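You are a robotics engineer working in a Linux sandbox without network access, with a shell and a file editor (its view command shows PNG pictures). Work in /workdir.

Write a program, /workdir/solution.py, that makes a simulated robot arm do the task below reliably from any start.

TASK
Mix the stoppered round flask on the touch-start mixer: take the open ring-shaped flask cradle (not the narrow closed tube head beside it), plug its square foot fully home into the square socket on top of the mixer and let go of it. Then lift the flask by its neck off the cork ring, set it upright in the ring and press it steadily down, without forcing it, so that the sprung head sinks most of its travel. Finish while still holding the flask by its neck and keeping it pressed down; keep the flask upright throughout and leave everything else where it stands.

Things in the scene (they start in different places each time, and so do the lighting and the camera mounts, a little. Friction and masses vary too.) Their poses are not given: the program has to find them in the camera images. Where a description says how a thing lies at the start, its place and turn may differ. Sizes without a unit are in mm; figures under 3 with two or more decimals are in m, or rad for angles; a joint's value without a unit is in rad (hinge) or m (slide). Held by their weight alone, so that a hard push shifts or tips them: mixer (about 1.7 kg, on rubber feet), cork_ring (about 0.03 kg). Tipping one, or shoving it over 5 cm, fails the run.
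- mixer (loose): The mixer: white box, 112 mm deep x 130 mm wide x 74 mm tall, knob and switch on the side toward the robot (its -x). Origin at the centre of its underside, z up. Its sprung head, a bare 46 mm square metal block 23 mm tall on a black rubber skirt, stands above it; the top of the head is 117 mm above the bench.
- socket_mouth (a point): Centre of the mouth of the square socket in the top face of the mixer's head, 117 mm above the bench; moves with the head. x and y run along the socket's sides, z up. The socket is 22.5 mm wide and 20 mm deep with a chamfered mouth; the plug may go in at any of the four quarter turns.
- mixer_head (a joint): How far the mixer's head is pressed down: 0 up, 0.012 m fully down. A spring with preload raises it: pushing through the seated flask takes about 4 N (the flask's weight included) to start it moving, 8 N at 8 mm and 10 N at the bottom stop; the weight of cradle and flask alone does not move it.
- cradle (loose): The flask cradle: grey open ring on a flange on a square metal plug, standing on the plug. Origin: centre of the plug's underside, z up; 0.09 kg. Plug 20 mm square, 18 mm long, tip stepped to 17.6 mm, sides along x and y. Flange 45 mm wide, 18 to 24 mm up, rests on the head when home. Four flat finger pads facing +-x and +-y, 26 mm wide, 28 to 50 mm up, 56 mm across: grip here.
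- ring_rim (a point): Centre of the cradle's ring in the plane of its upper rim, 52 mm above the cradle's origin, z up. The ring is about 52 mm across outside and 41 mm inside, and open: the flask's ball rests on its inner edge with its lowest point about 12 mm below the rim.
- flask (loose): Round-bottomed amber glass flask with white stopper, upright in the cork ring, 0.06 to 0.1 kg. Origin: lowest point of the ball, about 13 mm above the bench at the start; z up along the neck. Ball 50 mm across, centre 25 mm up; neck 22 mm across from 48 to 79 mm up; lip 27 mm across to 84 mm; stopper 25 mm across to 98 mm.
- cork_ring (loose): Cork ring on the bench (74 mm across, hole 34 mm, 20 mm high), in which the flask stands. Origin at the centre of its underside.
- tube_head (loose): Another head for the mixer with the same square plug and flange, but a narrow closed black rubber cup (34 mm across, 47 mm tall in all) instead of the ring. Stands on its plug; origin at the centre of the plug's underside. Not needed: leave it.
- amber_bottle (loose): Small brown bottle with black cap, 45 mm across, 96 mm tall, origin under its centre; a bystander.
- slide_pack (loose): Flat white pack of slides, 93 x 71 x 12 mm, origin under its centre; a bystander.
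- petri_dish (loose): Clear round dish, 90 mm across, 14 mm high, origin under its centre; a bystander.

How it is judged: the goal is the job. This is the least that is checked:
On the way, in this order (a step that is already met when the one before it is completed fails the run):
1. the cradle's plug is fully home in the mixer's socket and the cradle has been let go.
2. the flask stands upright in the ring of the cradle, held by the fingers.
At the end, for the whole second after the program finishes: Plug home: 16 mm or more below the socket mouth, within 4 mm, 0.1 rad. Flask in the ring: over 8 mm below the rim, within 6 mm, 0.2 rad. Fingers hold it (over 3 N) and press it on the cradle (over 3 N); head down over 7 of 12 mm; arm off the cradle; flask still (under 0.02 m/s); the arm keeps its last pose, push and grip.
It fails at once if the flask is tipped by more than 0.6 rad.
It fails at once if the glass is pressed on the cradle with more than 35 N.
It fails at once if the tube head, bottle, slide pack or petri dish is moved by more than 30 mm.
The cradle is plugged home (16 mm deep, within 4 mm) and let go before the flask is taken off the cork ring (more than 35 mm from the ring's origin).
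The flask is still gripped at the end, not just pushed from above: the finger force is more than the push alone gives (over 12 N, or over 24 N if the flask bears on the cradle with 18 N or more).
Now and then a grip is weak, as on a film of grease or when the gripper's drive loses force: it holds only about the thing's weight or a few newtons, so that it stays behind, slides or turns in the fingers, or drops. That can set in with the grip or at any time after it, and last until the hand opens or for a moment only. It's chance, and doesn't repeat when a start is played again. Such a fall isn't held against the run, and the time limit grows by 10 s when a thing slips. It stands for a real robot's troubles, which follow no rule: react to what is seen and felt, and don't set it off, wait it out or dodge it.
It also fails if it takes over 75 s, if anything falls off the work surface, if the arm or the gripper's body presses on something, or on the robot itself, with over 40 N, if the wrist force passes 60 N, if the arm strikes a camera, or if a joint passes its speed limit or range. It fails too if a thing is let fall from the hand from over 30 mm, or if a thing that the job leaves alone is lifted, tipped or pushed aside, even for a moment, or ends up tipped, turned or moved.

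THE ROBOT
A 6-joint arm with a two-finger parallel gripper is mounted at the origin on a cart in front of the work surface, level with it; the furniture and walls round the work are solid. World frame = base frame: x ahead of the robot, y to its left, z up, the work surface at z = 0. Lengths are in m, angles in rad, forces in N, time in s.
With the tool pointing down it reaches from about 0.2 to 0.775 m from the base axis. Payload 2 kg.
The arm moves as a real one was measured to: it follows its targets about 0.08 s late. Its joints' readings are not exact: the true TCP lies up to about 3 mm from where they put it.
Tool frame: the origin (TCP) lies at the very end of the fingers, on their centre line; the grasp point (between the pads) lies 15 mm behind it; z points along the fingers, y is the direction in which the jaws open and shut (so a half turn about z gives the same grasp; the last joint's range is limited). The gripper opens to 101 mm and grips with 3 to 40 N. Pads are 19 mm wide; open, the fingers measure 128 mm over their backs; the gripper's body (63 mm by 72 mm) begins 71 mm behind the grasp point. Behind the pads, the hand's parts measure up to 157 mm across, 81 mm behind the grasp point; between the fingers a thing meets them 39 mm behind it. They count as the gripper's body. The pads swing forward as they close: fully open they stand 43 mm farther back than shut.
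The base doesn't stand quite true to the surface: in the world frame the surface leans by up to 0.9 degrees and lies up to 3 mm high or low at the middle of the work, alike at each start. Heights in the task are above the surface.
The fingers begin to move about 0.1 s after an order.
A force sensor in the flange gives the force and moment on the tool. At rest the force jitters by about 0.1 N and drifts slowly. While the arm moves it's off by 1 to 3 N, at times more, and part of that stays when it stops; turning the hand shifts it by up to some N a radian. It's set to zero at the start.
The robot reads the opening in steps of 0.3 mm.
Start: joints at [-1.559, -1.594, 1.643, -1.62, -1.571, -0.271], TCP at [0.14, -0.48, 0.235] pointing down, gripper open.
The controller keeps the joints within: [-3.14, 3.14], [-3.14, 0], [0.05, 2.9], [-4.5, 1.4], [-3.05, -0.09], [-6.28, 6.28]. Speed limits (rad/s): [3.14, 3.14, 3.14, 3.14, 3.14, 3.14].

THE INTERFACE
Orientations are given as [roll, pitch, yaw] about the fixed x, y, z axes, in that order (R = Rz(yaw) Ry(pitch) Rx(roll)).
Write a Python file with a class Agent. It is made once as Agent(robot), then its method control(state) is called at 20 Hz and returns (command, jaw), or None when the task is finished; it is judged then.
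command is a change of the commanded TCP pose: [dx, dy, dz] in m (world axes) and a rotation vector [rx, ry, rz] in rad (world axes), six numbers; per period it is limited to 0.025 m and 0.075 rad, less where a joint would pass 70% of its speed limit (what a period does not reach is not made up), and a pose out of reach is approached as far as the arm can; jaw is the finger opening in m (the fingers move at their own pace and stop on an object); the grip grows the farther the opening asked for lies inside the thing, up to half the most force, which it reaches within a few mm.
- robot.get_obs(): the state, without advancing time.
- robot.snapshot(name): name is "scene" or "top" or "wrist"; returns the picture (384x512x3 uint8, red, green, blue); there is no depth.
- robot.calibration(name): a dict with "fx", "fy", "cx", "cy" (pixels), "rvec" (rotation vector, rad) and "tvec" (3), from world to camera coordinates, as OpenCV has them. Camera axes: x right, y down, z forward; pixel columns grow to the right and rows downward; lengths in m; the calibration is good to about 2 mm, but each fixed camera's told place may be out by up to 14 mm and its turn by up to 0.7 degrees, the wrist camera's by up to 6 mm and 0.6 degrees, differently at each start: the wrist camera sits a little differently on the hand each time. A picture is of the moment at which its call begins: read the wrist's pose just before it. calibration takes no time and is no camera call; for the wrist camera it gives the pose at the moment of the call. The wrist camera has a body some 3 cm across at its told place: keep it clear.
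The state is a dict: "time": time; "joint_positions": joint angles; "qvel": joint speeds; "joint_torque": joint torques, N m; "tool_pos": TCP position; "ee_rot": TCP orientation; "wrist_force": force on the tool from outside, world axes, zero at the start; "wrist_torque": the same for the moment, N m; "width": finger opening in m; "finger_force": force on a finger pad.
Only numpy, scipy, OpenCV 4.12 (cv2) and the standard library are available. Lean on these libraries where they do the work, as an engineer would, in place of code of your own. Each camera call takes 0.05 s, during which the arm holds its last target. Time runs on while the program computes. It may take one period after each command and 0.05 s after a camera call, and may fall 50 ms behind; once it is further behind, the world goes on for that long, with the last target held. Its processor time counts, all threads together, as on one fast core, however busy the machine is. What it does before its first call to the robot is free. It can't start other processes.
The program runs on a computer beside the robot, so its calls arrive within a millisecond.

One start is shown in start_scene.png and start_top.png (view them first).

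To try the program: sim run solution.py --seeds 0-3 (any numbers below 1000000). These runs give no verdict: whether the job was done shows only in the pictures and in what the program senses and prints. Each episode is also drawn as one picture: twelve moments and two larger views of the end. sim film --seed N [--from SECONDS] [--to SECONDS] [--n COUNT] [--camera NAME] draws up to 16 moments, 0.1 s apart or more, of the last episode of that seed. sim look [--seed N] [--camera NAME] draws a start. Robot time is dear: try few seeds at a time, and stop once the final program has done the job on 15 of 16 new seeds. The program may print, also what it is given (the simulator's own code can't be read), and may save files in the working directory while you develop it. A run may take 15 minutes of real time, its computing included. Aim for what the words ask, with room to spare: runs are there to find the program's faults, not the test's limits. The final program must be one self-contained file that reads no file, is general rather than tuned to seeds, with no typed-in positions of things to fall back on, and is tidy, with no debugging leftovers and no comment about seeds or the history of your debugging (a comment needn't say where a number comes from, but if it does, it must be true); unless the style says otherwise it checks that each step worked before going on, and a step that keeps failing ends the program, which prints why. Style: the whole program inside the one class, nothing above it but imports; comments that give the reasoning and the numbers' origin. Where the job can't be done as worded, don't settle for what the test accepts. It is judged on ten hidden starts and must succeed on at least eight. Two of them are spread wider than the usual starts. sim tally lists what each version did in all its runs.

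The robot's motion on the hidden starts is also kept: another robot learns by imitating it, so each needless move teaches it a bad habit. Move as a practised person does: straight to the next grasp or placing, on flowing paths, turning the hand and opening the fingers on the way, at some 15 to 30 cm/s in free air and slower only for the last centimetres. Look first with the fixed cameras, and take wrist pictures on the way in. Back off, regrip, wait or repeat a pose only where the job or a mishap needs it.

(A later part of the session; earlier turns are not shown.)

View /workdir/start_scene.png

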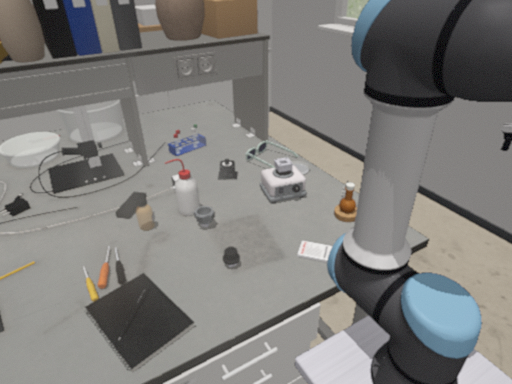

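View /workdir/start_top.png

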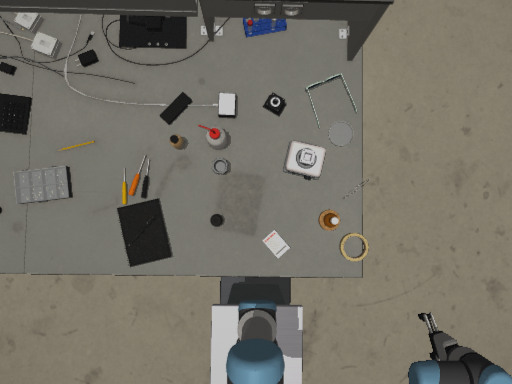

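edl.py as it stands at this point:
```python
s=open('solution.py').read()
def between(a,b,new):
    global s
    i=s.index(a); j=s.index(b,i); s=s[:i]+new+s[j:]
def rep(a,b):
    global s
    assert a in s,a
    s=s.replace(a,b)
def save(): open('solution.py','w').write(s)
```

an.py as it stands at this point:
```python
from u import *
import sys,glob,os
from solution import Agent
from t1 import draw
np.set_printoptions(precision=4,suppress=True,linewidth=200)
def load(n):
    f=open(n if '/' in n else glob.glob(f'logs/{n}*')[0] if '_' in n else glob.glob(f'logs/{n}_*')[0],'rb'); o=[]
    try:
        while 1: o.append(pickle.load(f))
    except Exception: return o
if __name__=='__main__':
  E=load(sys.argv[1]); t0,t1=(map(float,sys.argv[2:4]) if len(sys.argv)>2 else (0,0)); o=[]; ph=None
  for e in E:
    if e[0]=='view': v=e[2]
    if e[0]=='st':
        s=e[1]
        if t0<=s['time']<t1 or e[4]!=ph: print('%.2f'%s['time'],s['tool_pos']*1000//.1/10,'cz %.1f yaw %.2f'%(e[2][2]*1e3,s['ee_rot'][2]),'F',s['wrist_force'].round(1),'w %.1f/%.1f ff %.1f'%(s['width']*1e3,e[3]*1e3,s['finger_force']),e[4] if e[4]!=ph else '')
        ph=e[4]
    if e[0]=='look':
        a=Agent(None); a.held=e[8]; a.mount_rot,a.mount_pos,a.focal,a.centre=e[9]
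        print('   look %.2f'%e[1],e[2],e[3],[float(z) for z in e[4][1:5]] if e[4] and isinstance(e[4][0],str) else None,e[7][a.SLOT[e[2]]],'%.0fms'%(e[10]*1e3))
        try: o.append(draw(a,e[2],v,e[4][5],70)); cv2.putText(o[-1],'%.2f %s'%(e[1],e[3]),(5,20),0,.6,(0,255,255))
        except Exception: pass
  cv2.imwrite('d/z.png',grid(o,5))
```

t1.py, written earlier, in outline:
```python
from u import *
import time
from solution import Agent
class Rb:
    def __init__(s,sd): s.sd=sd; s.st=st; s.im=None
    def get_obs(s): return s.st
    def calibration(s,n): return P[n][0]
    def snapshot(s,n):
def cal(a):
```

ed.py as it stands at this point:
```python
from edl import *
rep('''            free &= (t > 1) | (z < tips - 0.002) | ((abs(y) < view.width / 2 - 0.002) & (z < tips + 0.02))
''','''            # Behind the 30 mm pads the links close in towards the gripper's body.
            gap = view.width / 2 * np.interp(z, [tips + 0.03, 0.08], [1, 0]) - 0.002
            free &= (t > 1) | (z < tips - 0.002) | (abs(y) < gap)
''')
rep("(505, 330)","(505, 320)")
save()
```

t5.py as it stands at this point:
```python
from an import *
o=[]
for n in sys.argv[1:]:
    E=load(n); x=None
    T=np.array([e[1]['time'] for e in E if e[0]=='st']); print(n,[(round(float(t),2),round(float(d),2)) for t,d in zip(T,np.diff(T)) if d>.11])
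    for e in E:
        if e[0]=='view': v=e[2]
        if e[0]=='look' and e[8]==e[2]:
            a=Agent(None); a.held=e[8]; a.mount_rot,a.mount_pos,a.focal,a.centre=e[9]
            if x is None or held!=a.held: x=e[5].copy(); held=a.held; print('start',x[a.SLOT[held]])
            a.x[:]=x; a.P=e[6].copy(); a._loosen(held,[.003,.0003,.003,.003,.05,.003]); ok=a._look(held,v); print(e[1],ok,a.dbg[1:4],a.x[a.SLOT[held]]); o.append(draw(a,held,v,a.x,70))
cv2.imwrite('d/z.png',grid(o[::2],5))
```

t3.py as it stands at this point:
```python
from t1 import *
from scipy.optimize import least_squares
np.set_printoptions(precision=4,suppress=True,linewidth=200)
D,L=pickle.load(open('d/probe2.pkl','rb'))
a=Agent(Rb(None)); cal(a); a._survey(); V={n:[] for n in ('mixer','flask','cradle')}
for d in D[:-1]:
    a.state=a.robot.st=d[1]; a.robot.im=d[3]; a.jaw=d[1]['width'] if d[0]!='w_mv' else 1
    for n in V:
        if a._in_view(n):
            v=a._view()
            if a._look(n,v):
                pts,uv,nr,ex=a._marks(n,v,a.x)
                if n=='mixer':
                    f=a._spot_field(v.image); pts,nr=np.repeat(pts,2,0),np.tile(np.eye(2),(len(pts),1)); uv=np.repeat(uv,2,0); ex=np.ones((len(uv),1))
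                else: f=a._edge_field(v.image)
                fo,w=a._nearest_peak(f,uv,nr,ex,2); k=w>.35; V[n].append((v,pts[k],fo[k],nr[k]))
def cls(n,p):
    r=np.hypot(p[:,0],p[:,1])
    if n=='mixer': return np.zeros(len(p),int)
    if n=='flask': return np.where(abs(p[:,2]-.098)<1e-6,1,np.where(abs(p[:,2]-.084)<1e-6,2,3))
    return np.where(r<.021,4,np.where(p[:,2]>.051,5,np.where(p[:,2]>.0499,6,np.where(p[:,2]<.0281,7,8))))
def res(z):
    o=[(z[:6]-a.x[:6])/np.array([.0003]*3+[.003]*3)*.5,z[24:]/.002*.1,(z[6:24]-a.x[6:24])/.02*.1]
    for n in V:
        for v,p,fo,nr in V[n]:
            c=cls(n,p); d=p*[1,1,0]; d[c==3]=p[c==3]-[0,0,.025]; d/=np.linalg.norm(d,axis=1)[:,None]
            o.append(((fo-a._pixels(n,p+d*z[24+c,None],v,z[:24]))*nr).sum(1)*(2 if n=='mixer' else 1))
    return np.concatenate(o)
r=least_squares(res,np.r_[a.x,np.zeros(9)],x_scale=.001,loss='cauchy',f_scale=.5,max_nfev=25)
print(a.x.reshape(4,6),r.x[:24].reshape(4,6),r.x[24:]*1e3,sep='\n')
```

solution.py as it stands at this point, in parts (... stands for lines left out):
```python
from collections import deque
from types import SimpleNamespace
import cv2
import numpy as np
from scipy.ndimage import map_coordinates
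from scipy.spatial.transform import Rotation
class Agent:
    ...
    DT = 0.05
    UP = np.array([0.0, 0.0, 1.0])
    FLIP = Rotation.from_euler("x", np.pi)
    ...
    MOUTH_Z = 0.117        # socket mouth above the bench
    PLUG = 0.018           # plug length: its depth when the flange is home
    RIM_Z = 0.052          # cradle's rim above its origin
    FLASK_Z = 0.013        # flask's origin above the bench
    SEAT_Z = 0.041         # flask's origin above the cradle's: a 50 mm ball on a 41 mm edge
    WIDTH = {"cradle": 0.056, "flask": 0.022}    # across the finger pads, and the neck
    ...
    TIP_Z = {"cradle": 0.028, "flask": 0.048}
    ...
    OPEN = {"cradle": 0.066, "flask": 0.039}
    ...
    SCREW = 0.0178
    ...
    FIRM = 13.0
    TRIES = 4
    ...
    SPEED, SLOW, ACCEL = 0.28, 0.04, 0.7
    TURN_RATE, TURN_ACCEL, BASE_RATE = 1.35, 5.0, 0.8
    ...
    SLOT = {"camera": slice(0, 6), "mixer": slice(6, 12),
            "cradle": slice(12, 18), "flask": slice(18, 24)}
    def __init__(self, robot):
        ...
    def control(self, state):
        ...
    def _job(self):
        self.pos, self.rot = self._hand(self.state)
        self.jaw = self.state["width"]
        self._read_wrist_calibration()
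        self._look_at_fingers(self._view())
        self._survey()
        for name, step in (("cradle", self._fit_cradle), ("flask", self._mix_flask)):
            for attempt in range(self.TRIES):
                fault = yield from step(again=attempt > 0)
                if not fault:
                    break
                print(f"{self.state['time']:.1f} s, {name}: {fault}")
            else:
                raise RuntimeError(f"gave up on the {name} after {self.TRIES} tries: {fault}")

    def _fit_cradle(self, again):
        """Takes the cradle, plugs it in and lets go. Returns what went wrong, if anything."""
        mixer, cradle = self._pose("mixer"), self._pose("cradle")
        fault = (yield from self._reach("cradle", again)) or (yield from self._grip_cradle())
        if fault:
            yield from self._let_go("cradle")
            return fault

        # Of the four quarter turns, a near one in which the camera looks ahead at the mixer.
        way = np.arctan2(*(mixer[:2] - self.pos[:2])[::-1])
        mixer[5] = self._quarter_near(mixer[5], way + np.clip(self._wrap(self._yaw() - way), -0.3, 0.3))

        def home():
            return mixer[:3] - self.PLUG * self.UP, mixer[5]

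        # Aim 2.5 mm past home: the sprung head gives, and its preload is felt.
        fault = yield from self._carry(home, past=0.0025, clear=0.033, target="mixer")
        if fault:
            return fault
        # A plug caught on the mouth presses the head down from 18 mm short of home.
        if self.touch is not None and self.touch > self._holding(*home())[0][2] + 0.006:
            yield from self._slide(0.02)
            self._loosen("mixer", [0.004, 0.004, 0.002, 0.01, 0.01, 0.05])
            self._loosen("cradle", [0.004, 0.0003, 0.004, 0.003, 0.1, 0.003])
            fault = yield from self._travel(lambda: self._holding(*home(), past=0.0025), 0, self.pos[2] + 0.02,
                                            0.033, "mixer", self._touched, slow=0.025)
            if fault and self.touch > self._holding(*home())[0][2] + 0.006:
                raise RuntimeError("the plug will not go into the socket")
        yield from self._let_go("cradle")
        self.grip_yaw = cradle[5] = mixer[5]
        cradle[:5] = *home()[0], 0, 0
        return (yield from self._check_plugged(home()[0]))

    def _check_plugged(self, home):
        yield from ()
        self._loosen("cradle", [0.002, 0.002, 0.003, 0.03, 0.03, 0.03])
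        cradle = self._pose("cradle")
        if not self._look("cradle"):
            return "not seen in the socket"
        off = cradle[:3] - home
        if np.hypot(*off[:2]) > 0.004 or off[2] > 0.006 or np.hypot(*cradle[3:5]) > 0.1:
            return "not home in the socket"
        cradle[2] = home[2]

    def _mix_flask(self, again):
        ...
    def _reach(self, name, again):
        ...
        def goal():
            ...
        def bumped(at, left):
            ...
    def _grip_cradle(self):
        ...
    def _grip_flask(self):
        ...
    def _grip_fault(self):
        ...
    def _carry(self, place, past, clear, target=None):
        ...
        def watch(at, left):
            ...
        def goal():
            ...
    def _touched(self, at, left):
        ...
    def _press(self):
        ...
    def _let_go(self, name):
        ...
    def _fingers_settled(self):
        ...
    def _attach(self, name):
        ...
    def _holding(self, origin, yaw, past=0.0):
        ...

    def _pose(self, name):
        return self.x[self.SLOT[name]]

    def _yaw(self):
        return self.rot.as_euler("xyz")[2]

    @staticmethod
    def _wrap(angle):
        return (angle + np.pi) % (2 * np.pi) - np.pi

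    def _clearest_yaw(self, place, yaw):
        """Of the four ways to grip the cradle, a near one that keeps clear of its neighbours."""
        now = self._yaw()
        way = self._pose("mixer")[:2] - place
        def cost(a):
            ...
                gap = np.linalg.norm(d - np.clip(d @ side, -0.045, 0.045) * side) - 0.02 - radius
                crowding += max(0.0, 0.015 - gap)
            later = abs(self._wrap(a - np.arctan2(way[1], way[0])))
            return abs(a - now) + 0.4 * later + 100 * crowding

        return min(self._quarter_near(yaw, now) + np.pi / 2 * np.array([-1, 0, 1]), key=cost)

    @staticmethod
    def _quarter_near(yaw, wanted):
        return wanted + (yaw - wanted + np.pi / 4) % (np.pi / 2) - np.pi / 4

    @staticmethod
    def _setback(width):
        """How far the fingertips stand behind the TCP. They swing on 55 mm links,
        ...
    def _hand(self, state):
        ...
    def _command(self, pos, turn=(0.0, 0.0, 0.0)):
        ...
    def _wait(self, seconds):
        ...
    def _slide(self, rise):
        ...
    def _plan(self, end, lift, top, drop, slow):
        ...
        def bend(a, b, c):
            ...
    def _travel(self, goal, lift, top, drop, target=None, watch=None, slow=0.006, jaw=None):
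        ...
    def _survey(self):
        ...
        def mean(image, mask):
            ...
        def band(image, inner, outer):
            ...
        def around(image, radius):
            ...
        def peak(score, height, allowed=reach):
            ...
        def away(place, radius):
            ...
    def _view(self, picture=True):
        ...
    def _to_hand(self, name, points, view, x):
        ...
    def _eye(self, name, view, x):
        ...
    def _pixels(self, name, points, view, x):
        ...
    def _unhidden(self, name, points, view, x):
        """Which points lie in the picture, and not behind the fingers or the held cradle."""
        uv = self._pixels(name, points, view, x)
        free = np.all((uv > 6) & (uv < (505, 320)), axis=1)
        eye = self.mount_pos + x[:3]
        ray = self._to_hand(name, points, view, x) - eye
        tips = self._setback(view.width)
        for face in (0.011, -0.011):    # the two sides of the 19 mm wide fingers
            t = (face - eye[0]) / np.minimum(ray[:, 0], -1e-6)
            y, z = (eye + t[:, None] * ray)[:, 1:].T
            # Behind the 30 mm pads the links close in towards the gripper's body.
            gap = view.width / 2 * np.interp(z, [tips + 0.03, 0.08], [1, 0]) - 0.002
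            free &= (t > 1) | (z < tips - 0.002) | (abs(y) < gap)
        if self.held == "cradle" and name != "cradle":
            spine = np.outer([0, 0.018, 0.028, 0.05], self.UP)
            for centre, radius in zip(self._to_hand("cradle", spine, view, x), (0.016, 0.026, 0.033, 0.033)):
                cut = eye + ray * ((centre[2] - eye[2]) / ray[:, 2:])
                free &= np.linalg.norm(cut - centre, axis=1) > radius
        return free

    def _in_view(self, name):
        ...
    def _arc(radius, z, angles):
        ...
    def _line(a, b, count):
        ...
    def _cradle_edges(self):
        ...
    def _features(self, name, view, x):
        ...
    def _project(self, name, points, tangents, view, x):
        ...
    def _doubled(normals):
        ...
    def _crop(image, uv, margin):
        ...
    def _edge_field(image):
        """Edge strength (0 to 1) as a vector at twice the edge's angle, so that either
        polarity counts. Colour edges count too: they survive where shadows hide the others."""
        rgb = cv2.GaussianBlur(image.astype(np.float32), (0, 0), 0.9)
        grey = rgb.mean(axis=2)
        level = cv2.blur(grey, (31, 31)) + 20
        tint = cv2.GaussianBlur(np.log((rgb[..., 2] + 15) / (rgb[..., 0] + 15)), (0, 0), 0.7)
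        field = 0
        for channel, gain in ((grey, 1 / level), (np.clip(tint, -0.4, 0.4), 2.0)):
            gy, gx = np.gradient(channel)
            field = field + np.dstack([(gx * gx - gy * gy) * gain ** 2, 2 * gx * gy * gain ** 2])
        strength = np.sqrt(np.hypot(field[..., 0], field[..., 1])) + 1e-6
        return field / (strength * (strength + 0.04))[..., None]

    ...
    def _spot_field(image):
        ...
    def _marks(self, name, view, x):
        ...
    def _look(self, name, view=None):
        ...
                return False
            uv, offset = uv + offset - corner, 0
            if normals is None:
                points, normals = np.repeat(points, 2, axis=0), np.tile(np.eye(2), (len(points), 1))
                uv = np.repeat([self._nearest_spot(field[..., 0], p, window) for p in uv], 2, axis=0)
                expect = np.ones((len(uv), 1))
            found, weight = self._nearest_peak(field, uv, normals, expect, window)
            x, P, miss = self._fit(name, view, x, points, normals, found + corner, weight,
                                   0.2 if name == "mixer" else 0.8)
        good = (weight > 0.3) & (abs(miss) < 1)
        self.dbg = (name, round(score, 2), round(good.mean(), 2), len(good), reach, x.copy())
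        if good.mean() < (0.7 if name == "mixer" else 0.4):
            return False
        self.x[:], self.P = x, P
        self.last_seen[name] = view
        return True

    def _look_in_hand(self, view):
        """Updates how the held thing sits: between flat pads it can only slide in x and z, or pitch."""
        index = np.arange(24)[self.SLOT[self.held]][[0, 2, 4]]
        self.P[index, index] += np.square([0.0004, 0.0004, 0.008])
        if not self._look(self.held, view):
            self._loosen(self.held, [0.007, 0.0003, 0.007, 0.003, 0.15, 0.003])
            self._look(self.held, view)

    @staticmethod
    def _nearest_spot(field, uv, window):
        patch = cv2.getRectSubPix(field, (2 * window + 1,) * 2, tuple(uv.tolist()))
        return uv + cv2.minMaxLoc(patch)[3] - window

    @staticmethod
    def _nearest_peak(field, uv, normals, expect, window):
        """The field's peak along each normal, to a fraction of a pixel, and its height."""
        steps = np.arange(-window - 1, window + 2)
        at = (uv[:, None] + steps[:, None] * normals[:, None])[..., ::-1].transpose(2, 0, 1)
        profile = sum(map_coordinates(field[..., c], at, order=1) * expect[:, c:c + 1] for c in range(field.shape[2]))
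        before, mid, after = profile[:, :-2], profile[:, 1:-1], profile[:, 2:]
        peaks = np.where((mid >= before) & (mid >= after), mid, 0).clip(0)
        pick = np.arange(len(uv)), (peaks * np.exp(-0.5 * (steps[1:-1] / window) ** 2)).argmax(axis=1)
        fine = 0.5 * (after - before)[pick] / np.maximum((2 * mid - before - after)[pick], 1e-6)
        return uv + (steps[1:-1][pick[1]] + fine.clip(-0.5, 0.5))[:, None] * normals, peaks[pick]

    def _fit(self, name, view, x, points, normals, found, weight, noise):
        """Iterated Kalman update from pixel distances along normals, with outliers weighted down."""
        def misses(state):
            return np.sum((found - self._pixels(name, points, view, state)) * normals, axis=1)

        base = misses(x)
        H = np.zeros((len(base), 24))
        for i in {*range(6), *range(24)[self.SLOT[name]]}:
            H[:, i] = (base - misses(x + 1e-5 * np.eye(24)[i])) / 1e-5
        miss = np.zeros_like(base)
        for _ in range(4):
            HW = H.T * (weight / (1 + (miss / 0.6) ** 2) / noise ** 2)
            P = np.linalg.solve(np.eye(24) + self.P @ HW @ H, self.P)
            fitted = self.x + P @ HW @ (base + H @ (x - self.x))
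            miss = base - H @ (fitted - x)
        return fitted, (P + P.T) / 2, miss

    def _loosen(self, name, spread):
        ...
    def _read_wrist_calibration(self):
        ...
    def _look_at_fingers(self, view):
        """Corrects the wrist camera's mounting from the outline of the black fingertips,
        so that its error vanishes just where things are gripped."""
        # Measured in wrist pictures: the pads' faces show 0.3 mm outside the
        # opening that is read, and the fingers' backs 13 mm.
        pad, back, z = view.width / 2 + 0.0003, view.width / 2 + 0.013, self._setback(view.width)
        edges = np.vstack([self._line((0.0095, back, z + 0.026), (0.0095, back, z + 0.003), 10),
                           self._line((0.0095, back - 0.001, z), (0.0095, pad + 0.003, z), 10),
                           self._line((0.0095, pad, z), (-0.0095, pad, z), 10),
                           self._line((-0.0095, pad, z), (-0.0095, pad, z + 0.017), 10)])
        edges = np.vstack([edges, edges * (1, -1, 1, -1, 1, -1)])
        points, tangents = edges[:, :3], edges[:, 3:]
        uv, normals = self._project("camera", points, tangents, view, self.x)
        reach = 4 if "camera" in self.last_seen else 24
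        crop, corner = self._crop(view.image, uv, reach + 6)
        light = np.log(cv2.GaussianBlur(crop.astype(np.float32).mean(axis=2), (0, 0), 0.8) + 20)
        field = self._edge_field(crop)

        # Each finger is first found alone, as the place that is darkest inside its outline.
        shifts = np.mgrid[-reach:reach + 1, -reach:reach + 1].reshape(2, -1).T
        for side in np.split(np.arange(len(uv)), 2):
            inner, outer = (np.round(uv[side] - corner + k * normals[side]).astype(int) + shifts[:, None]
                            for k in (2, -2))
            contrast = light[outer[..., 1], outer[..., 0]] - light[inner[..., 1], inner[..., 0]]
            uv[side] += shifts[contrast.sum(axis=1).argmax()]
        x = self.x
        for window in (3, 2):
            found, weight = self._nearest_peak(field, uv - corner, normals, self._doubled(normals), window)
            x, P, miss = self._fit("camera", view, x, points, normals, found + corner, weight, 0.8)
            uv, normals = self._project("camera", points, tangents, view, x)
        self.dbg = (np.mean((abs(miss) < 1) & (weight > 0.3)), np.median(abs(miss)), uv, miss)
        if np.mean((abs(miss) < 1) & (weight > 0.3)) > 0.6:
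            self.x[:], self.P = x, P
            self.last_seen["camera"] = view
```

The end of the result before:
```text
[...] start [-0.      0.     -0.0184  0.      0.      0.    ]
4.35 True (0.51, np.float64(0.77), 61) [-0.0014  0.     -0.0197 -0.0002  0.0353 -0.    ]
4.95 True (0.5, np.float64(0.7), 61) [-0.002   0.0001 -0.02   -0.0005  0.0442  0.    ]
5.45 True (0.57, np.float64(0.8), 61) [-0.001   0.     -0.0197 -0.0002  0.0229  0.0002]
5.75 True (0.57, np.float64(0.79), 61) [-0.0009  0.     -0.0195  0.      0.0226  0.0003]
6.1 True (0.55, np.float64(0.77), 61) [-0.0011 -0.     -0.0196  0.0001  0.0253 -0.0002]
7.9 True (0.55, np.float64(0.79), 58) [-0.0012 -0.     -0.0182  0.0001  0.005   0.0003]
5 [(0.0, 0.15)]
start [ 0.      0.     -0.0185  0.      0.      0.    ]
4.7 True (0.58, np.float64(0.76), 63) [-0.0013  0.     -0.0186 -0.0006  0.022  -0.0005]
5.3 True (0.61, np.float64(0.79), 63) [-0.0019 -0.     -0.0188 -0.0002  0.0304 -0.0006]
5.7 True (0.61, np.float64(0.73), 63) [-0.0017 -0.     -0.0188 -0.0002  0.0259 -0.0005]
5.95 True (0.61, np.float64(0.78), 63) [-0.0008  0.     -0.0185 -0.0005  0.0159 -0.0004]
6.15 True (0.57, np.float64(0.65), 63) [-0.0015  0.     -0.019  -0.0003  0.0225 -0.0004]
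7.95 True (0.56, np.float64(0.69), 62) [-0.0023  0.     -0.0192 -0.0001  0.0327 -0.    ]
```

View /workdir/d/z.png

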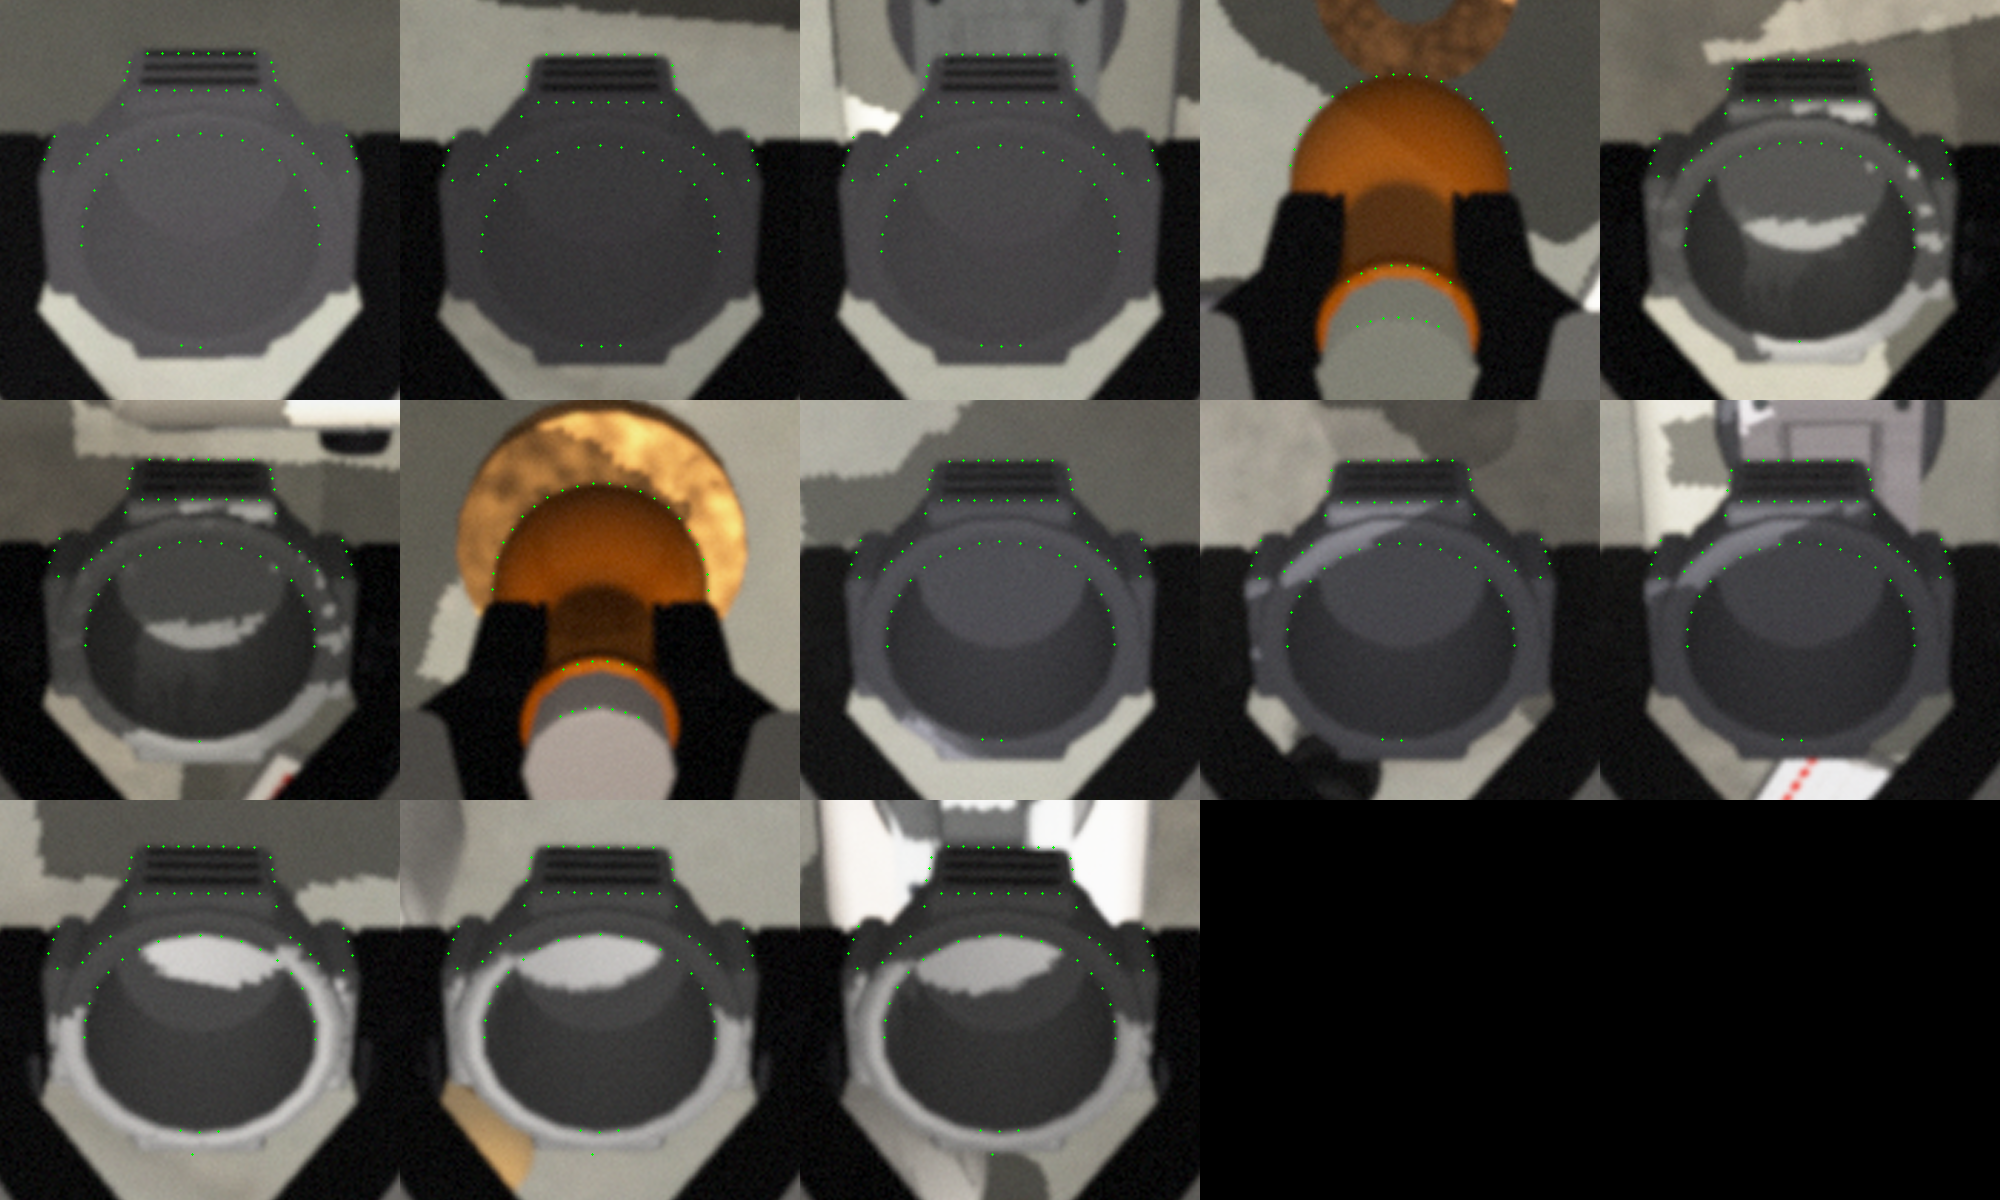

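```bash
cd /workdir; cat > ed.py <<'E'
from edl import *
between("        for face in (0.011","        if self.held == \"cradle\" and name",'''        # The fingers are 19 mm wide. Behind their pads the links close in towards the
        # gripper's body, which the camera sees along their far side (measured in pictures).
        for face, body in ((0.011, 0.12), (-0.011, 0.072)):
            t = (face - eye[0]) / np.minimum(ray[:, 0], -1e-6)
            y, z = (eye + t[:, None] * ray)[:, 1:].T
            gap = np.interp(z, [tips + 0.028, body], [view.width / 2 - 0.002, 0.003])
            free &= (t > 1) | (z < tips - 0.002) | ((abs(y) < gap) & (z < body))
''')
rep("(505, 320)","(505, 377)")
between("    def _look_in_hand","    @staticmethod\n    def _nearest_spot",'''    def _look_in_hand(self, view):
        """Updates how the held thing sits, if it has plainly moved; otherwise what was seen
        before the grip is the better measure. Between flat pads it can only slide or pitch."""
        name, x, P = self.held, self.x.copy(), self.P.copy()
        points, uv, normals, _ = self._marks(name, view, x)
        for slide, pitch in ((0.003, 0.012), (0.007, 0.2)):
            self._loosen(name, [slide, 0.0003, slide, 0.003, pitch, 0.003])
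            if self._look(name, view):
                moved = np.sum((self._pixels(name, points, view, self.x) - uv) * normals, axis=1)
                self.moved = np.sqrt(np.mean(moved ** 2))
                if np.sqrt(np.mean(moved ** 2)) > 2:
                    self._loosen(name, [0.002, 0.0003, 0.002, 0.003, 0.1, 0.003])
                    self._look(name, view)
                    return
                break
        self.x[:], self.P = x, P

''')
rep("(0.7 if name == \"mixer\" else 0.4)","(0.7 if name == \"mixer\" else 0.38)")
between("        # A plug caught on the mouth","        self.grip_yaw",'''        for attempt in range(self.TRIES):
            # A plug caught on the mouth presses the head down from well short of home.
            if self.touch is None or self.touch < self._holding(*home())[0][2] + 0.006:
                break
            if attempt == self.TRIES - 1:
                raise RuntimeError("the plug will not go into the socket")
            if (yield from self._feel_for_socket()):
                mixer[:2] += (self.pos - self._holding(*home())[0])[:2]
                drop, target = self.pos[2] - aim()[0][2], None
            else:
                self._loosen("mixer", [0.004, 0.004, 0.002, 0.01, 0.01, 0.05])
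                yield from self._slide(aim()[0][2] + 0.035 - self.pos[2])
                drop, target = 0.035, "mixer"
            yield from self._travel(aim, 0, self.pos[2], drop, target, self._touched, slow=drop)
        yield from self._let_go("cradle")
''')
rep("        self.grip_yaw = cradle[5] = mixer[5]\n        cradle[:5] = *home()[0], 0, 0\n        return (yield from self._check_plugged(home()[0]))\n",'''        cradle[:] = *home()[0], 0, 0, mixer[5]
        return self._plug_fault(home()[0])

    def _feel_for_socket(self):
        """Rubs the caught plug to and fro under the spring's light push. Returns whether
        the head sprang up round it. The hand's x, which the fingers do not centre, comes first."""
        centre, zero = self.pos, np.median(self.unloaded)
        side_zero = self.state["wrist_force"][:2]
        for way in self.rot.apply([[1, 0, 0], [-1, 0, 0], [0, 1, 0], [0, -1, 0]]):
            end = centre + 0.0025 * way
            # Turn back at 6 N, well short of shoving the 1.7 kg mixer.
            while np.linalg.norm(end - self.pos) > 0.0003 and (side_zero - self.state["wrist_force"][:2]) @ way[:2] < 6:
                yield self._command(self.pos + 0.0004 * (end - self.pos) / np.linalg.norm(end - self.pos))
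                if self.lifts[-1] < zero + 1.5:
                    return True
        return False
''')
rep("    def _check_plugged(self, home):\n        yield from ()\n","    def _plug_fault(self, home):\n")
rep('''        # Aim 2.5 mm past home: the sprung head gives, and its preload is felt.
        fault = yield from self._carry(home, past=0.0025,''','''        def aim():    # a little past home: the sprung head gives, and its preload is felt
            return self._holding(*home(), past=0.003)

        fault = yield from self._carry(home, past=0.003,''')
save()
E
python3 ed.py; sed -i 's/a._loosen(held,\[.003,.0003,.003,.003,.05,.003\]); ok=a._look(held,v)/a.moved=-1; a._look_in_hand(v); ok=round(a.moved,2)/; s/a.x\[a.SLOT\[held\]\]); o.append/a.dbg[5][a.SLOT[held]]); o.append/' t5.py; python3 t5.py 2 3 4 5; python3 an.py 2 8.6 14 | cut -c1-130| grep -v "look" | awk '$1<9.7||$1>10.9||$1<7'
```

```text
2 [(0.0, 0.15)]
start [ 0.      0.     -0.0184  0.      0.      0.    ]
4.4 0.72 (0.38, np.float64(0.6), 94) [-0.0008 -0.     -0.0203  0.0002  0.0006  0.0003]
5.0 0.7 (0.4, np.float64(0.54), 94) [-0.0014 -0.     -0.0208  0.0002  0.0029  0.0002]
5.25 0.76 (0.39, np.float64(0.49), 94) [-0.0013  0.0001 -0.0209 -0.0004  0.0007  0.    ]
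5.5 0.75 (0.38, np.float64(0.5), 94) [-0.0013  0.     -0.0209  0.      0.0034  0.    ]
5.75 0.75 (0.39, np.float64(0.55), 94) [-0.001   0.0001 -0.0206 -0.0002  0.0028  0.0003]
start [-0.0002  0.     -0.0462  0.      0.      0.    ]
9.7 1.26 (0.44, np.float64(0.92), 40) [-0.0007 -0.     -0.0478  0.      0.0042  0.    ]
10.3 1.2 (0.54, np.float64(0.9), 42) [ 0.0001 -0.0002 -0.0466  0.      0.0043  0.    ]
3 [(0.0, 0.15)]
start [-0.      0.     -0.0184  0.      0.      0.    ]
4.35 0.71 (0.56, np.float64(0.74), 94) [-0.0012  0.     -0.0205 -0.0002  0.0092 -0.    ]
4.95 0.69 (0.55, np.float64(0.78), 94) [-0.0012  0.     -0.0204 -0.0005  0.0087  0.0001]
5.4 0.78 (0.56, np.float64(0.78), 94) [-0.0012  0.     -0.0206 -0.0006  0.0089 -0.0002]
5.65 0.79 (0.56, np.float64(0.78), 94) [-0.0013  0.     -0.0208 -0.0006  0.0071 -0.0002]
5.9 0.83 (0.56, np.float64(0.76), 94) [-0.0013  0.     -0.0209 -0.0006  0.0083 -0.0002]
start [-0.0001  0.     -0.0462  0.      0.      0.    ]
9.65 2.98 (0.73, np.float64(0.9), 42) [ 0.0005  0.0001 -0.049   0.0003 -0.0013 -0.    ]
10.25 2.98 (0.66, np.float64(0.9), 42) [ 0.0005  0.     -0.0481  0.0003  0.005  -0.    ]
4 [(0.0, 0.15)]
start [-0.      0.     -0.0184  0.      0.      0.    ]
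4.35 1.26 (0.56, np.float64(0.76), 94) [-0.      0.     -0.0197 -0.0003  0.0058 -0.0001]
4.95 1.37 (0.54, np.float64(0.73), 94) [-0.0001  0.     -0.0198 -0.0004  0.0068 -0.    ]
5.45 1.27 (0.57, np.float64(0.8), 94) [-0.0002  0.     -0.0199 -0.0002  0.007   0.0001]
5.75 1.33 (0.6, np.float64(0.85), 94) [-0.0001  0.     -0.0199 -0.      0.0055  0.0002]
6.1 1.29 (0.57, np.float64(0.8), 94) [-0.0001 -0.     -0.0198  0.      0.0056 -0.0003]
7.9 1.2 (0.56, np.float64(0.8), 94) [-0.0012 -0.     -0.0193  0.0001 -0.0038  0.0004]
5 [(0.0, 0.15)]
start [ 0.      0.     -0.0185  0.      0.      0.    ]
4.7 0.25 (0.6, np.float64(0.74), 94) [-0.0005  0.     -0.0184 -0.0006  0.0077 -0.0003]
5.3 0.38 (0.61, np.float64(0.72), 94) [-0.0009 -0.     -0.0185 -0.0001  0.0123 -0.0003]
5.7 0.29 (0.62, np.float64(0.8), 94) [-0.0008 -0.     -0.0185 -0.0002  0.0108 -0.0002]
5.95 0.18 (0.62, np.float64(0.81), 94) [-0.0002  0.     -0.0183 -0.0004  0.0058 -0.0003]
6.15 0.23 (0.58, np.float64(0.64), 94) [-0.0005  0.     -0.0185 -0.0003  0.0082 -0.0002]
7.95 0.29 (0.56, np.float64(0.66), 94) [-0.0006  0.     -0.0185 -0.0001  0.009   0.0004]
0.00 [ 139.5 -480.2  234.9] cz 234.9 yaw -1.29 F [0. 0. 0.] w 100.8/66.0 ff 0.0 _fit_cradle/_reach/_travel
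4.05 [608.8 166.1  15. ] cz 14.6 yaw -1.68 F [-0.2 -0.6 -0.2] w 65.9/51.0 ff 0.0 _fit_cradle/_grip_cradle/_fingers_settled
4.25 [609.  166.1  14.6] cz 16.4 yaw -1.68 F [-1.2 -0.4  4.7] w 55.7/51.0 ff 18.9 _fit_cradle/_carry/_travel
6.60 [586.2  10.7 115.3] cz 114.4 yaw -1.49 F [-1.  -0.   4.8] w 55.7/66.0 ff 21.5 _fit_cradle/_let_go/_fingers_settled
6.80 [586.2  10.8 114.4] cz 116.1 yaw -1.49 F [-0.1 -0.6  0.3] w 65.6/66.0 ff 0.0 _mix_flask/_reach/_travel
8.60 [ 519.4 -191.5   78.6] cz 63.8 yaw -1.49 F [ 0.3 -0.1 -0.7] w 38.9/39.0 ff 0.0 
8.65 [ 519.4 -191.5   71.5] cz 61.1 yaw -1.49 F [ 0.5  0.1 -0.4] w 38.9/39.0 ff 0.0 
8.70 [ 519.3 -191.4   66.1] cz 59.1 yaw -1.49 F [ 0.  -0.2 -1. ] w 38.9/39.0 ff 0.0 
8.75 [ 519.3 -191.4   62.6] cz 57.5 yaw -1.49 F [-0.2 -0.  -1. ] w 38.9/39.0 ff 0.0 
8.80 [ 519.4 -191.5   60.1] cz 56.9 yaw -1.49 F [-0.3 -0.2 -0.3] w 38.9/39.0 ff 0.0 
8.85 [ 519.5 -191.5   58.3] cz 56.6 yaw -1.49 F [-0.  -0.4 -0.7] w 38.9/39.0 ff 0.0 
8.90 [ 519.5 -191.5   57.2] cz 56.6 yaw -1.49 F [-0.1 -0.5 -0.8] w 38.9/29.0 ff 0.0 _mix_flask/_grip_flask/_wait
8.95 [ 519.5 -191.5   56.7] cz 56.6 yaw -1.49 F [-0.1 -0.3 -0.2] w 38.9/27.5 ff 0.0 _mix_flask/_grip_flask
9.00 [ 519.5 -191.5   56.5] cz 56.6 yaw -1.49 F [ 0.5 -0.4 -0.4] w 38.9/26.0 ff 0.0 
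9.05 [ 519.5 -191.5   56.5] cz 56.6 yaw -1.49 F [ 0.  -0.  -0.6] w 34.1/24.5 ff 0.0 
9.10 [ 519.5 -191.5   56.5] cz 56.6 yaw -1.49 F [-0.6 -0.2  0.2] w 28.1/23.0 ff 0.4 
9.15 [ 519.6 -191.6   56.6] cz 57.0 yaw -1.49 F [-0.8 -0.4  2.4] w 26.4/21.5 ff 4.0 
9.20 [ 519.6 -191.7   56.8] cz 57.6 yaw -1.49 F [-1.2 -0.3  3.9] w 25.3/20.0 ff 7.1 
9.25 [ 519.7 -191.7   57.1] cz 58.2 yaw -1.49 F [-2.1 -0.1  5.9] w 23.9/18.5 ff 8.6 
9.30 [ 519.7 -191.8   57.7] cz 58.2 yaw -1.49 F [-2.4 -0.1  5.4] w 22.4/17.0 ff 9.3 
9.35 [ 519.6 -191.7   58.2] cz 58.2 yaw -1.49 F [-1.5 -0.4  1.4] w 21.3/15.5 ff 15.8 
9.40 [ 519.6 -191.7   58.3] cz 58.2 yaw -1.49 F [-1.1 -0.7  1.1] w 21.3/15.5 ff 15.7 _mix_flask/_grip_flask/_fingers_settled
9.45 [ 519.6 -191.7   58.3] cz 58.2 yaw -1.49 F [-0.8 -1.1  1.3] w 21.3/15.5 ff 15.7 
9.50 [ 519.6 -191.7   58.3] cz 58.2 yaw -1.49 F [-0.8 -0.9  1.2] w 21.3/15.5 ff 15.7 
9.55 [ 519.6 -191.7   58.3] cz 59.9 yaw -1.49 F [-1.  -0.8  1.2] w 21.3/15.5 ff 15.7 _mix_flask/_carry/_travel
9.60 [ 519.5 -191.6   58.4] cz 63.4 yaw -1.49 F [-0.6 -1.  -0.3] w 21.3/15.5 ff 15.6 
9.65 [ 519.4 -191.5   59.3] cz 68.7 yaw -1.49 F [-0.2 -0.6 -2.9] w 21.3/15.5 ff 15.8 
10.95 [569.2 -39.3 233.4] cz 228.4 yaw -1.49 F [ 0.1 -0.4 -1.9] w 21.3/15.5 ff 15.9 
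11.00 [573.4 -26.3 231.8] cz 225.2 yaw -1.49 F [ 1.2 -0.6 -1.6] w 21.3/15.5 ff 15.9 
11.05 [577.2 -14.4 229.5] cz 221.0 yaw -1.49 F [-0.2  0.5 -0.6] w 21.3/15.5 ff 15.9 
11.10 [580.5  -4.3 226.6] cz 216.1 yaw -1.49 F [ 0.5  0.5 -1.2] w 21.3/15.5 ff 15.9 
11.15 [583.1   3.8 222.9] cz 210.2 yaw -1.49 F [ 0.6  0.  -1.5] w 21.3/15.5 ff 15.9 
11.20 [584.9   9.4 218.3] cz 202.2 yaw -1.49 F [ 0.8  1.6 -0.7] w 21.3/15.5 ff 15.9 
11.25 [585.9  12.4 212.9] cz 196.4 yaw -1.49 F [-0.2  1.3 -0.6] w 21.3/15.5 ff 15.9 
11.30 [586.2  13.4 206.1] cz 192.3 yaw -1.49 F [ 0.1 -0.6 -2.3] w 21.3/15.5 ff 15.9 
11.35 [586.1  13.6 199.5] cz 190.0 yaw -1.49 F [-0.2  0.2 -1.9] w 21.3/15.5 ff 15.8 
11.40 [586.   13.6 194.4] cz 188.0 yaw -1.49 F [-0.  -0.2 -3. ] w 21.3/15.5 ff 15.8 
11.45 [586.   13.6 191.1] cz 186.0 yaw -1.49 F [-0.5  0.1 -1.8] w 21.3/15.5 ff 15.9 
11.50 [586.   13.5 188.8] cz 184.0 yaw -1.49 F [-0.2 -0.2 -1.7] w 21.3/15.5 ff 15.9 
11.55 [586.1  13.5 186.7] cz 182.0 yaw -1.49 F [ 0.  -0.6 -1. ] w 21.3/15.5 ff 15.9 
11.60 [586.1  13.5 184.8] cz 180.5 yaw -1.49 F [-0.4 -0.9 -0.8] w 21.3/15.5 ff 16.0 
11.65 [586.2  13.5 182.9] cz 179.5 yaw -1.49 F [-0.1 -0.6  3.1] w 21.3/15.5 ff 16.5 _mix_flask/_press/_slide
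11.70 [586.3  13.4 181.5] cz 178.5 yaw -1.49 F [-1.1 -0.6  3.7] w 21.3/15.5 ff 16.6 
11.75 [586.3  13.4 180.3] cz 177.5 yaw -1.49 F [-0.8 -0.6  3.8] w 21.3/15.5 ff 16.7 
11.80 [586.3  13.4 179.3] cz 176.5 yaw -1.49 F [-1.3 -0.4  4.6] w 21.3/15.5 ff 16.8 
11.85 [586.4  13.4 178.4] cz 175.5 yaw -1.49 F [-0.9 -0.4  5. ] w 21.3/15.5 ff 16.9 
11.90 [586.4  13.4 177.4] cz 174.5 yaw -1.49 F [-0.9 -0.4  5.7] w 21.3/15.5 ff 17.0 
11.95 [586.4  13.4 176.5] cz 173.5 yaw -1.49 F [-0.5 -0.1  5.9] w 21.3/15.5 ff 17.0 
12.00 [586.4  13.4 175.5] cz 172.6 yaw -1.49 F [-1.  -0.2  6.6] w 21.3/15.5 ff 17.1 
12.05 [586.4  13.4 174.6] cz 172.6 yaw -1.49 F [-1.6 -0.7  7. ] w 21.3/15.5 ff 17.2 _mix_flask/_press/_wait
12.10 [586.4  13.4 173.7] cz 172.6 yaw -1.49 F [-1.4 -0.8  7.5] w 21.3/15.5 ff 17.2 
12.15 [586.4  13.4 173.3] cz 172.6 yaw -1.49 F [-1.2 -0.6  7.5] w 21.3/15.5 ff 17.3 
12.20 [586.5  13.4 173.2] cz 172.6 yaw -1.49 F [-1.5 -0.5  7.5] w 21.3/15.5 ff 17.3 
12.25 [586.5  13.4 173.2] cz 172.6 yaw -1.49 F [-1.1 -0.6  7.4] w 21.3/15.5 ff 17.3 
12.30 [586.5  13.4 173.2] cz 172.6 yaw -1.49 F [-1.4 -0.4  7.4] w 21.3/15.5 ff 17.3 
12.35 [586.5  13.4 173.2] cz 172.6 yaw -1.49 F [-1.2 -0.4  7.5] w 21.3/15.5 ff 17.3
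```

```bash
cd /workdir; cp solution.py d/sol_v1.py; cat > ed.py <<'E'
from edl import *
rep("        return field / (strength * (strength + 0.04))[..., None]\n","        return field / (strength * (strength + 0.04))[..., None]\n")
rep("    def _fit(self",'''    def _unbias(self, image, uv, normals):
        """The pictures' blur makes an edge show on its dark side, the more so the
        stronger its contrast; this moves found edge points back."""
        grey = image.mean(axis=2)
        ahead, behind = (map_coordinates(grey, (uv + k * normals).T[::-1], order=1) for k in (2.5, -2.5))
        return uv + normals * (self.BLEED * (ahead - behind) / (ahead + behind + 1))[:, None]

    def _fit(self''')
rep("    TRIES = 4\n","    TRIES = 4\n    BLEED = 1.0\n")
rep('''            x, P, miss = self._fit(name, view''','''            if name != "mixer":
                found = self._unbias(crop, found, normals)
            x, P, miss = self._fit(name, view''')
rep('''            x, P, miss = self._fit("camera"''','''            found = self._unbias(crop, found, normals)
            x, P, miss = self._fit("camera"''')
rep("view.width / 2 + 0.0003, view.width / 2 + 0.013,","view.width / 2, view.width / 2 + 0.0135,")
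rep('''        # Measured in wrist pictures: the pads' faces show 0.3 mm outside the
        # opening that is read, and the fingers' backs 13 mm.
''','''        # Each finger is 19 mm wide and 13.5 mm thick (128 mm over the backs when 101 mm open).
''')
save()
E
python3 ed.py; cat > t6.py <<'E'
from an import *
from t1 import Rb,cal
for k in (0,.6,1.0,1.3):
    Agent.BLEED=k; M=[]
    for n in range(6):
      E=load(str(n)); a=None
      for e in E:
        if e[0]=='view': v=e[2]
        if e[0]=='look' and not e[8] and v.still:
            a=Agent(None); a.mount_rot,a.mount_pos,a.focal,a.centre=e[9]; a.x[:]=e[5]; a._loosen('camera',[.003]*3+[.001]*3); a._look_at_fingers(v); M.append([n,v.width*1e3,*a.x[:3]*1e3,*np.median(a.dbg[3].reshape(2,4,10).transpose(1,0,2).reshape(4,20),1)])
    M=np.array(M); print(k,M[:,5:].mean(0))
    if k==1: print(M.round(2))
E
python3 t6.py; sed -i 's/; k=w>.35; V/; fo=fo if n=="mixer" else a._unbias(v.image,fo,nr); k=w>.35; V/' t3.py; python3 t3.py;  python3 t5.py 2 3 4 5
```

```text
0 [ 1.2598 -0.1566  0.4413  0.5502]
0.6 [ 0.5177 -0.1417  0.3819  0.2809]
1.0 [ 0.1766 -0.121   0.2561  0.0055]
[[ 0.   74.12  3.76  1.3  -0.87  0.17 -0.18  0.38 -0.13]
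 [ 0.   74.12  4.44  1.78 -1.62  0.28 -0.15  0.35  0.33]
 [ 0.   74.12  4.46  2.31 -1.61  0.28 -0.09  0.29  0.19]
 [ 0.   74.12  4.45  2.45 -1.51  0.29 -0.12  0.42  0.04]
 [ 0.   44.02  4.45  2.42 -0.84  0.06 -0.13  0.15 -0.11]
 [ 0.   44.02  4.67  2.41 -0.38  0.08 -0.    0.24 -0.06]
 [ 1.   74.12  2.8  -4.17 -0.19  0.7  -0.05  0.51  0.19]
 [ 1.   74.12  4.28 -3.55 -1.65  0.26 -0.12  0.1   0.16]
 [ 1.   74.12  4.1  -3.87 -1.05  0.47 -0.14  0.44  0.14]
 [ 1.   74.12  3.85 -3.74 -0.86  0.13 -0.3   0.13  0.37]
 [ 1.   74.12  3.85 -3.7  -0.61  0.14 -0.27  0.25 -0.01]
 [ 1.   44.02  3.87 -3.75 -0.37  0.02 -0.01  0.07 -0.15]
 [ 1.   44.02  4.02 -3.79 -0.54 -0.01 -0.04  0.05 -0.2 ]
 [ 2.   65.89  0.12 -0.22 -1.41  0.16 -0.19  0.35 -0.03]
 [ 2.   65.89  0.92  0.29 -2.15  0.19 -0.17  0.38 -0.02]
 [ 2.   65.89  1.01  0.27 -2.23  0.21 -0.14  0.38  0.01]
 [ 2.   65.6   0.5   0.23 -2.5   0.36 -0.29  0.52  0.28]
 [ 2.   39.19  1.05  0.14 -0.98 -0.02 -0.21  0.09 -0.19]
 [ 2.   38.91  0.66  0.28 -1.72  0.51 -0.08  0.11  0.09]
 [ 2.   38.91  0.76  0.21 -1.88  0.08  0.01  0.1  -0.05]
 [ 2.   38.91  0.87  0.27 -1.92  0.01 -0.01  0.05 -0.12]
 [ 3.   65.89 -2.8   1.08  3.79  0.24 -0.22  0.47  0.03]
 [ 3.   65.89 -1.91  1.23  3.43  0.21 -0.09  0.35  0.04]
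 [ 3.   65.89 -1.83  1.49  3.32  0.17 -0.09  0.29 -0.04]
 [ 3.   65.6  -2.14  1.52  2.78  0.29 -0.16  0.53  0.21]
 [ 3.   39.19 -1.77  1.5   4.55 -0.03  0.01 -0.04 -0.24]
 [ 3.   38.91 -1.9   1.42  3.98 -0.01 -0.    0.04 -0.18]
 [ 3.   38.91 -1.9   1.29  3.84 -0.03 -0.02  0.04 -0.2 ]
 [ 4.   65.89  0.37 -0.26  5.38  0.15 -0.25  0.35 -0.01]
 [ 4.   65.89  1.11 -0.18  5.14  0.15 -0.08  0.34 -0.02]
 [ 4.   65.89  1.34 -0.25  4.82  0.17 -0.23  0.25  0.  ]
 [ 5.   65.89  5.07  0.46  1.01  0.11 -0.12  0.27 -0.05]
 [ 5.   65.89  5.77  0.26  0.56  0.12 -0.12  0.22 -0.04]
 [ 5.   65.89  6.03  0.06  0.47  0.11 -0.07  0.25 -0.07]]
1.3 [-0.0302 -0.0774  0.0903 -0.2425]
[[ 0.0042  0.0021 -0.0028 -0.0065  0.0061 -0.0016]
 [ 0.6181 -0.0192  0.1168 -0.0078 -0.0141 -0.4862]
 [ 0.5121  0.2825 -0.0062 -0.0219 -0.0099 -0.7414]
 [ 0.4164 -0.1268  0.0099 -0.0024 -0.0058 -0.6319]]
[[ 0.0028  0.0021 -0.0028 -0.0059 -0.0013  0.0003]
 [ 0.6184 -0.0194  0.1163 -0.0107 -0.0196 -0.4838]
 [ 0.5124  0.2829 -0.0073 -0.0163 -0.0107 -0.7433]
 [ 0.4173 -0.1283  0.0103 -0.008  -0.0097 -0.3664]]
[-0.0017 -0.4075 -0.4007  0.0455  0.2839 -0.1647 -0.0921  0.3615  0.1416]
2 [(0.0, 0.15)]
start [ 0.      0.     -0.0184  0.      0.      0.    ]
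4.4 0.54 (0.38, np.float64(0.61), 94) [-0.0006 -0.     -0.0198  0.0002  0.0007  0.0002]
5.0 0.45 (0.4, np.float64(0.54), 94) [-0.0007 -0.     -0.0198  0.0001  0.0026  0.0003]
5.25 0.5 (0.39, np.float64(0.52), 94) [-0.0005  0.0001 -0.0197 -0.0005 -0.0005 -0.0002]
5.5 0.52 (0.38, np.float64(0.53), 94) [-0.0007 -0.     -0.0198  0.0001  0.0034  0.0001]
5.75 0.55 (0.39, np.float64(0.59), 94) [-0.0005  0.     -0.0197 -0.0002  0.0019  0.0003]
start [-0.0002  0.     -0.0462  0.      0.      0.    ]
9.7 1.05 (0.44, np.float64(1.0), 38) [-0.0005 -0.     -0.0477  0.0001  0.0008  0.    ]
10.3 1.07 (0.54, np.float64(0.98), 41) [ 0.0005 -0.0001 -0.0466  0.0003 -0.0012  0.    ]
3 [(0.0, 0.15)]
start [-0.      0.     -0.0184  0.      0.      0.    ]
4.35 0.54 (0.56, np.float64(0.76), 94) [-0.0007  0.     -0.02   -0.0001  0.0014 -0.0001]
4.95 0.48 (0.55, np.float64(0.77), 94) [-0.0003  0.     -0.0195 -0.0004  0.0001 -0.0001]
5.4 0.52 (0.56, np.float64(0.73), 94) [-0.0005  0.     -0.0197 -0.0005  0.0002 -0.0005]
5.65 0.59 (0.56, np.float64(0.76), 94) [-0.0004  0.0001 -0.0198 -0.0006 -0.0019 -0.0004]
5.9 0.59 (0.56, np.float64(0.72), 94) [-0.0004  0.     -0.0199 -0.0006 -0.0019 -0.0003]
start [-0.0001  0.     -0.0462  0.      0.      0.    ]
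9.65 3.11 (0.73, np.float64(0.98), 42) [ 0.001   0.     -0.0494  0.0002 -0.009   0.    ]
10.25 3.02 (0.66, np.float64(0.86), 42) [ 0.0012 -0.     -0.0481  0.0004 -0.0038  0.    ]
4 [(0.0, 0.15)]
start [-0.      0.     -0.0184  0.      0.      0.    ]
4.35 1.15 (0.56, np.float64(0.76), 94) [ 0.0004  0.     -0.019  -0.0003  0.0024 -0.0001]
4.95 1.24 (0.54, np.float64(0.74), 94) [ 0.0004  0.     -0.0191 -0.0004  0.0042 -0.    ]
5.45 1.1 (0.57, np.float64(0.77), 94) [ 0.0004 -0.     -0.0192  0.0001 -0.0005  0.0005]
5.75 1.16 (0.6, np.float64(0.82), 94) [ 0.0005  0.     -0.0192  0.     -0.0007  0.0004]
6.1 1.12 (0.57, np.float64(0.81), 94) [ 0.0006 -0.     -0.0191  0.0002 -0.002  -0.0003]
7.9 1.27 (0.56, np.float64(0.78), 94) [-0.0004  0.     -0.0185  0.     -0.0126  0.0003]
5 [(0.0, 0.15)]
start [ 0.      0.     -0.0185  0.      0.      0.    ]
4.7 0.6 (0.6, np.float64(0.65), 94) [ 0.0003 -0.     -0.0172 -0.0002  0.0035 -0.0002]
5.3 0.71 (0.61, np.float64(0.66), 94) [ 0.0003 -0.0001 -0.0169  0.0001  0.0052 -0.0006]
5.7 0.46 (0.62, np.float64(0.67), 94) [ 0.0002 -0.0001 -0.0175 -0.0002  0.0018 -0.0004]
5.95 0.47 (0.62, np.float64(0.71), 94) [ 0.001  -0.     -0.0169 -0.0003 -0.0053 -0.0005]
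6.15 0.55 (0.58, np.float64(0.61), 94) [ 0.0003  0.     -0.0173 -0.0003  0.0025 -0.0005]
7.95 0.58 (0.56, np.float64(0.62), 94) [-0.     -0.     -0.0175 -0.0002  0.0043 -0.0001]
```

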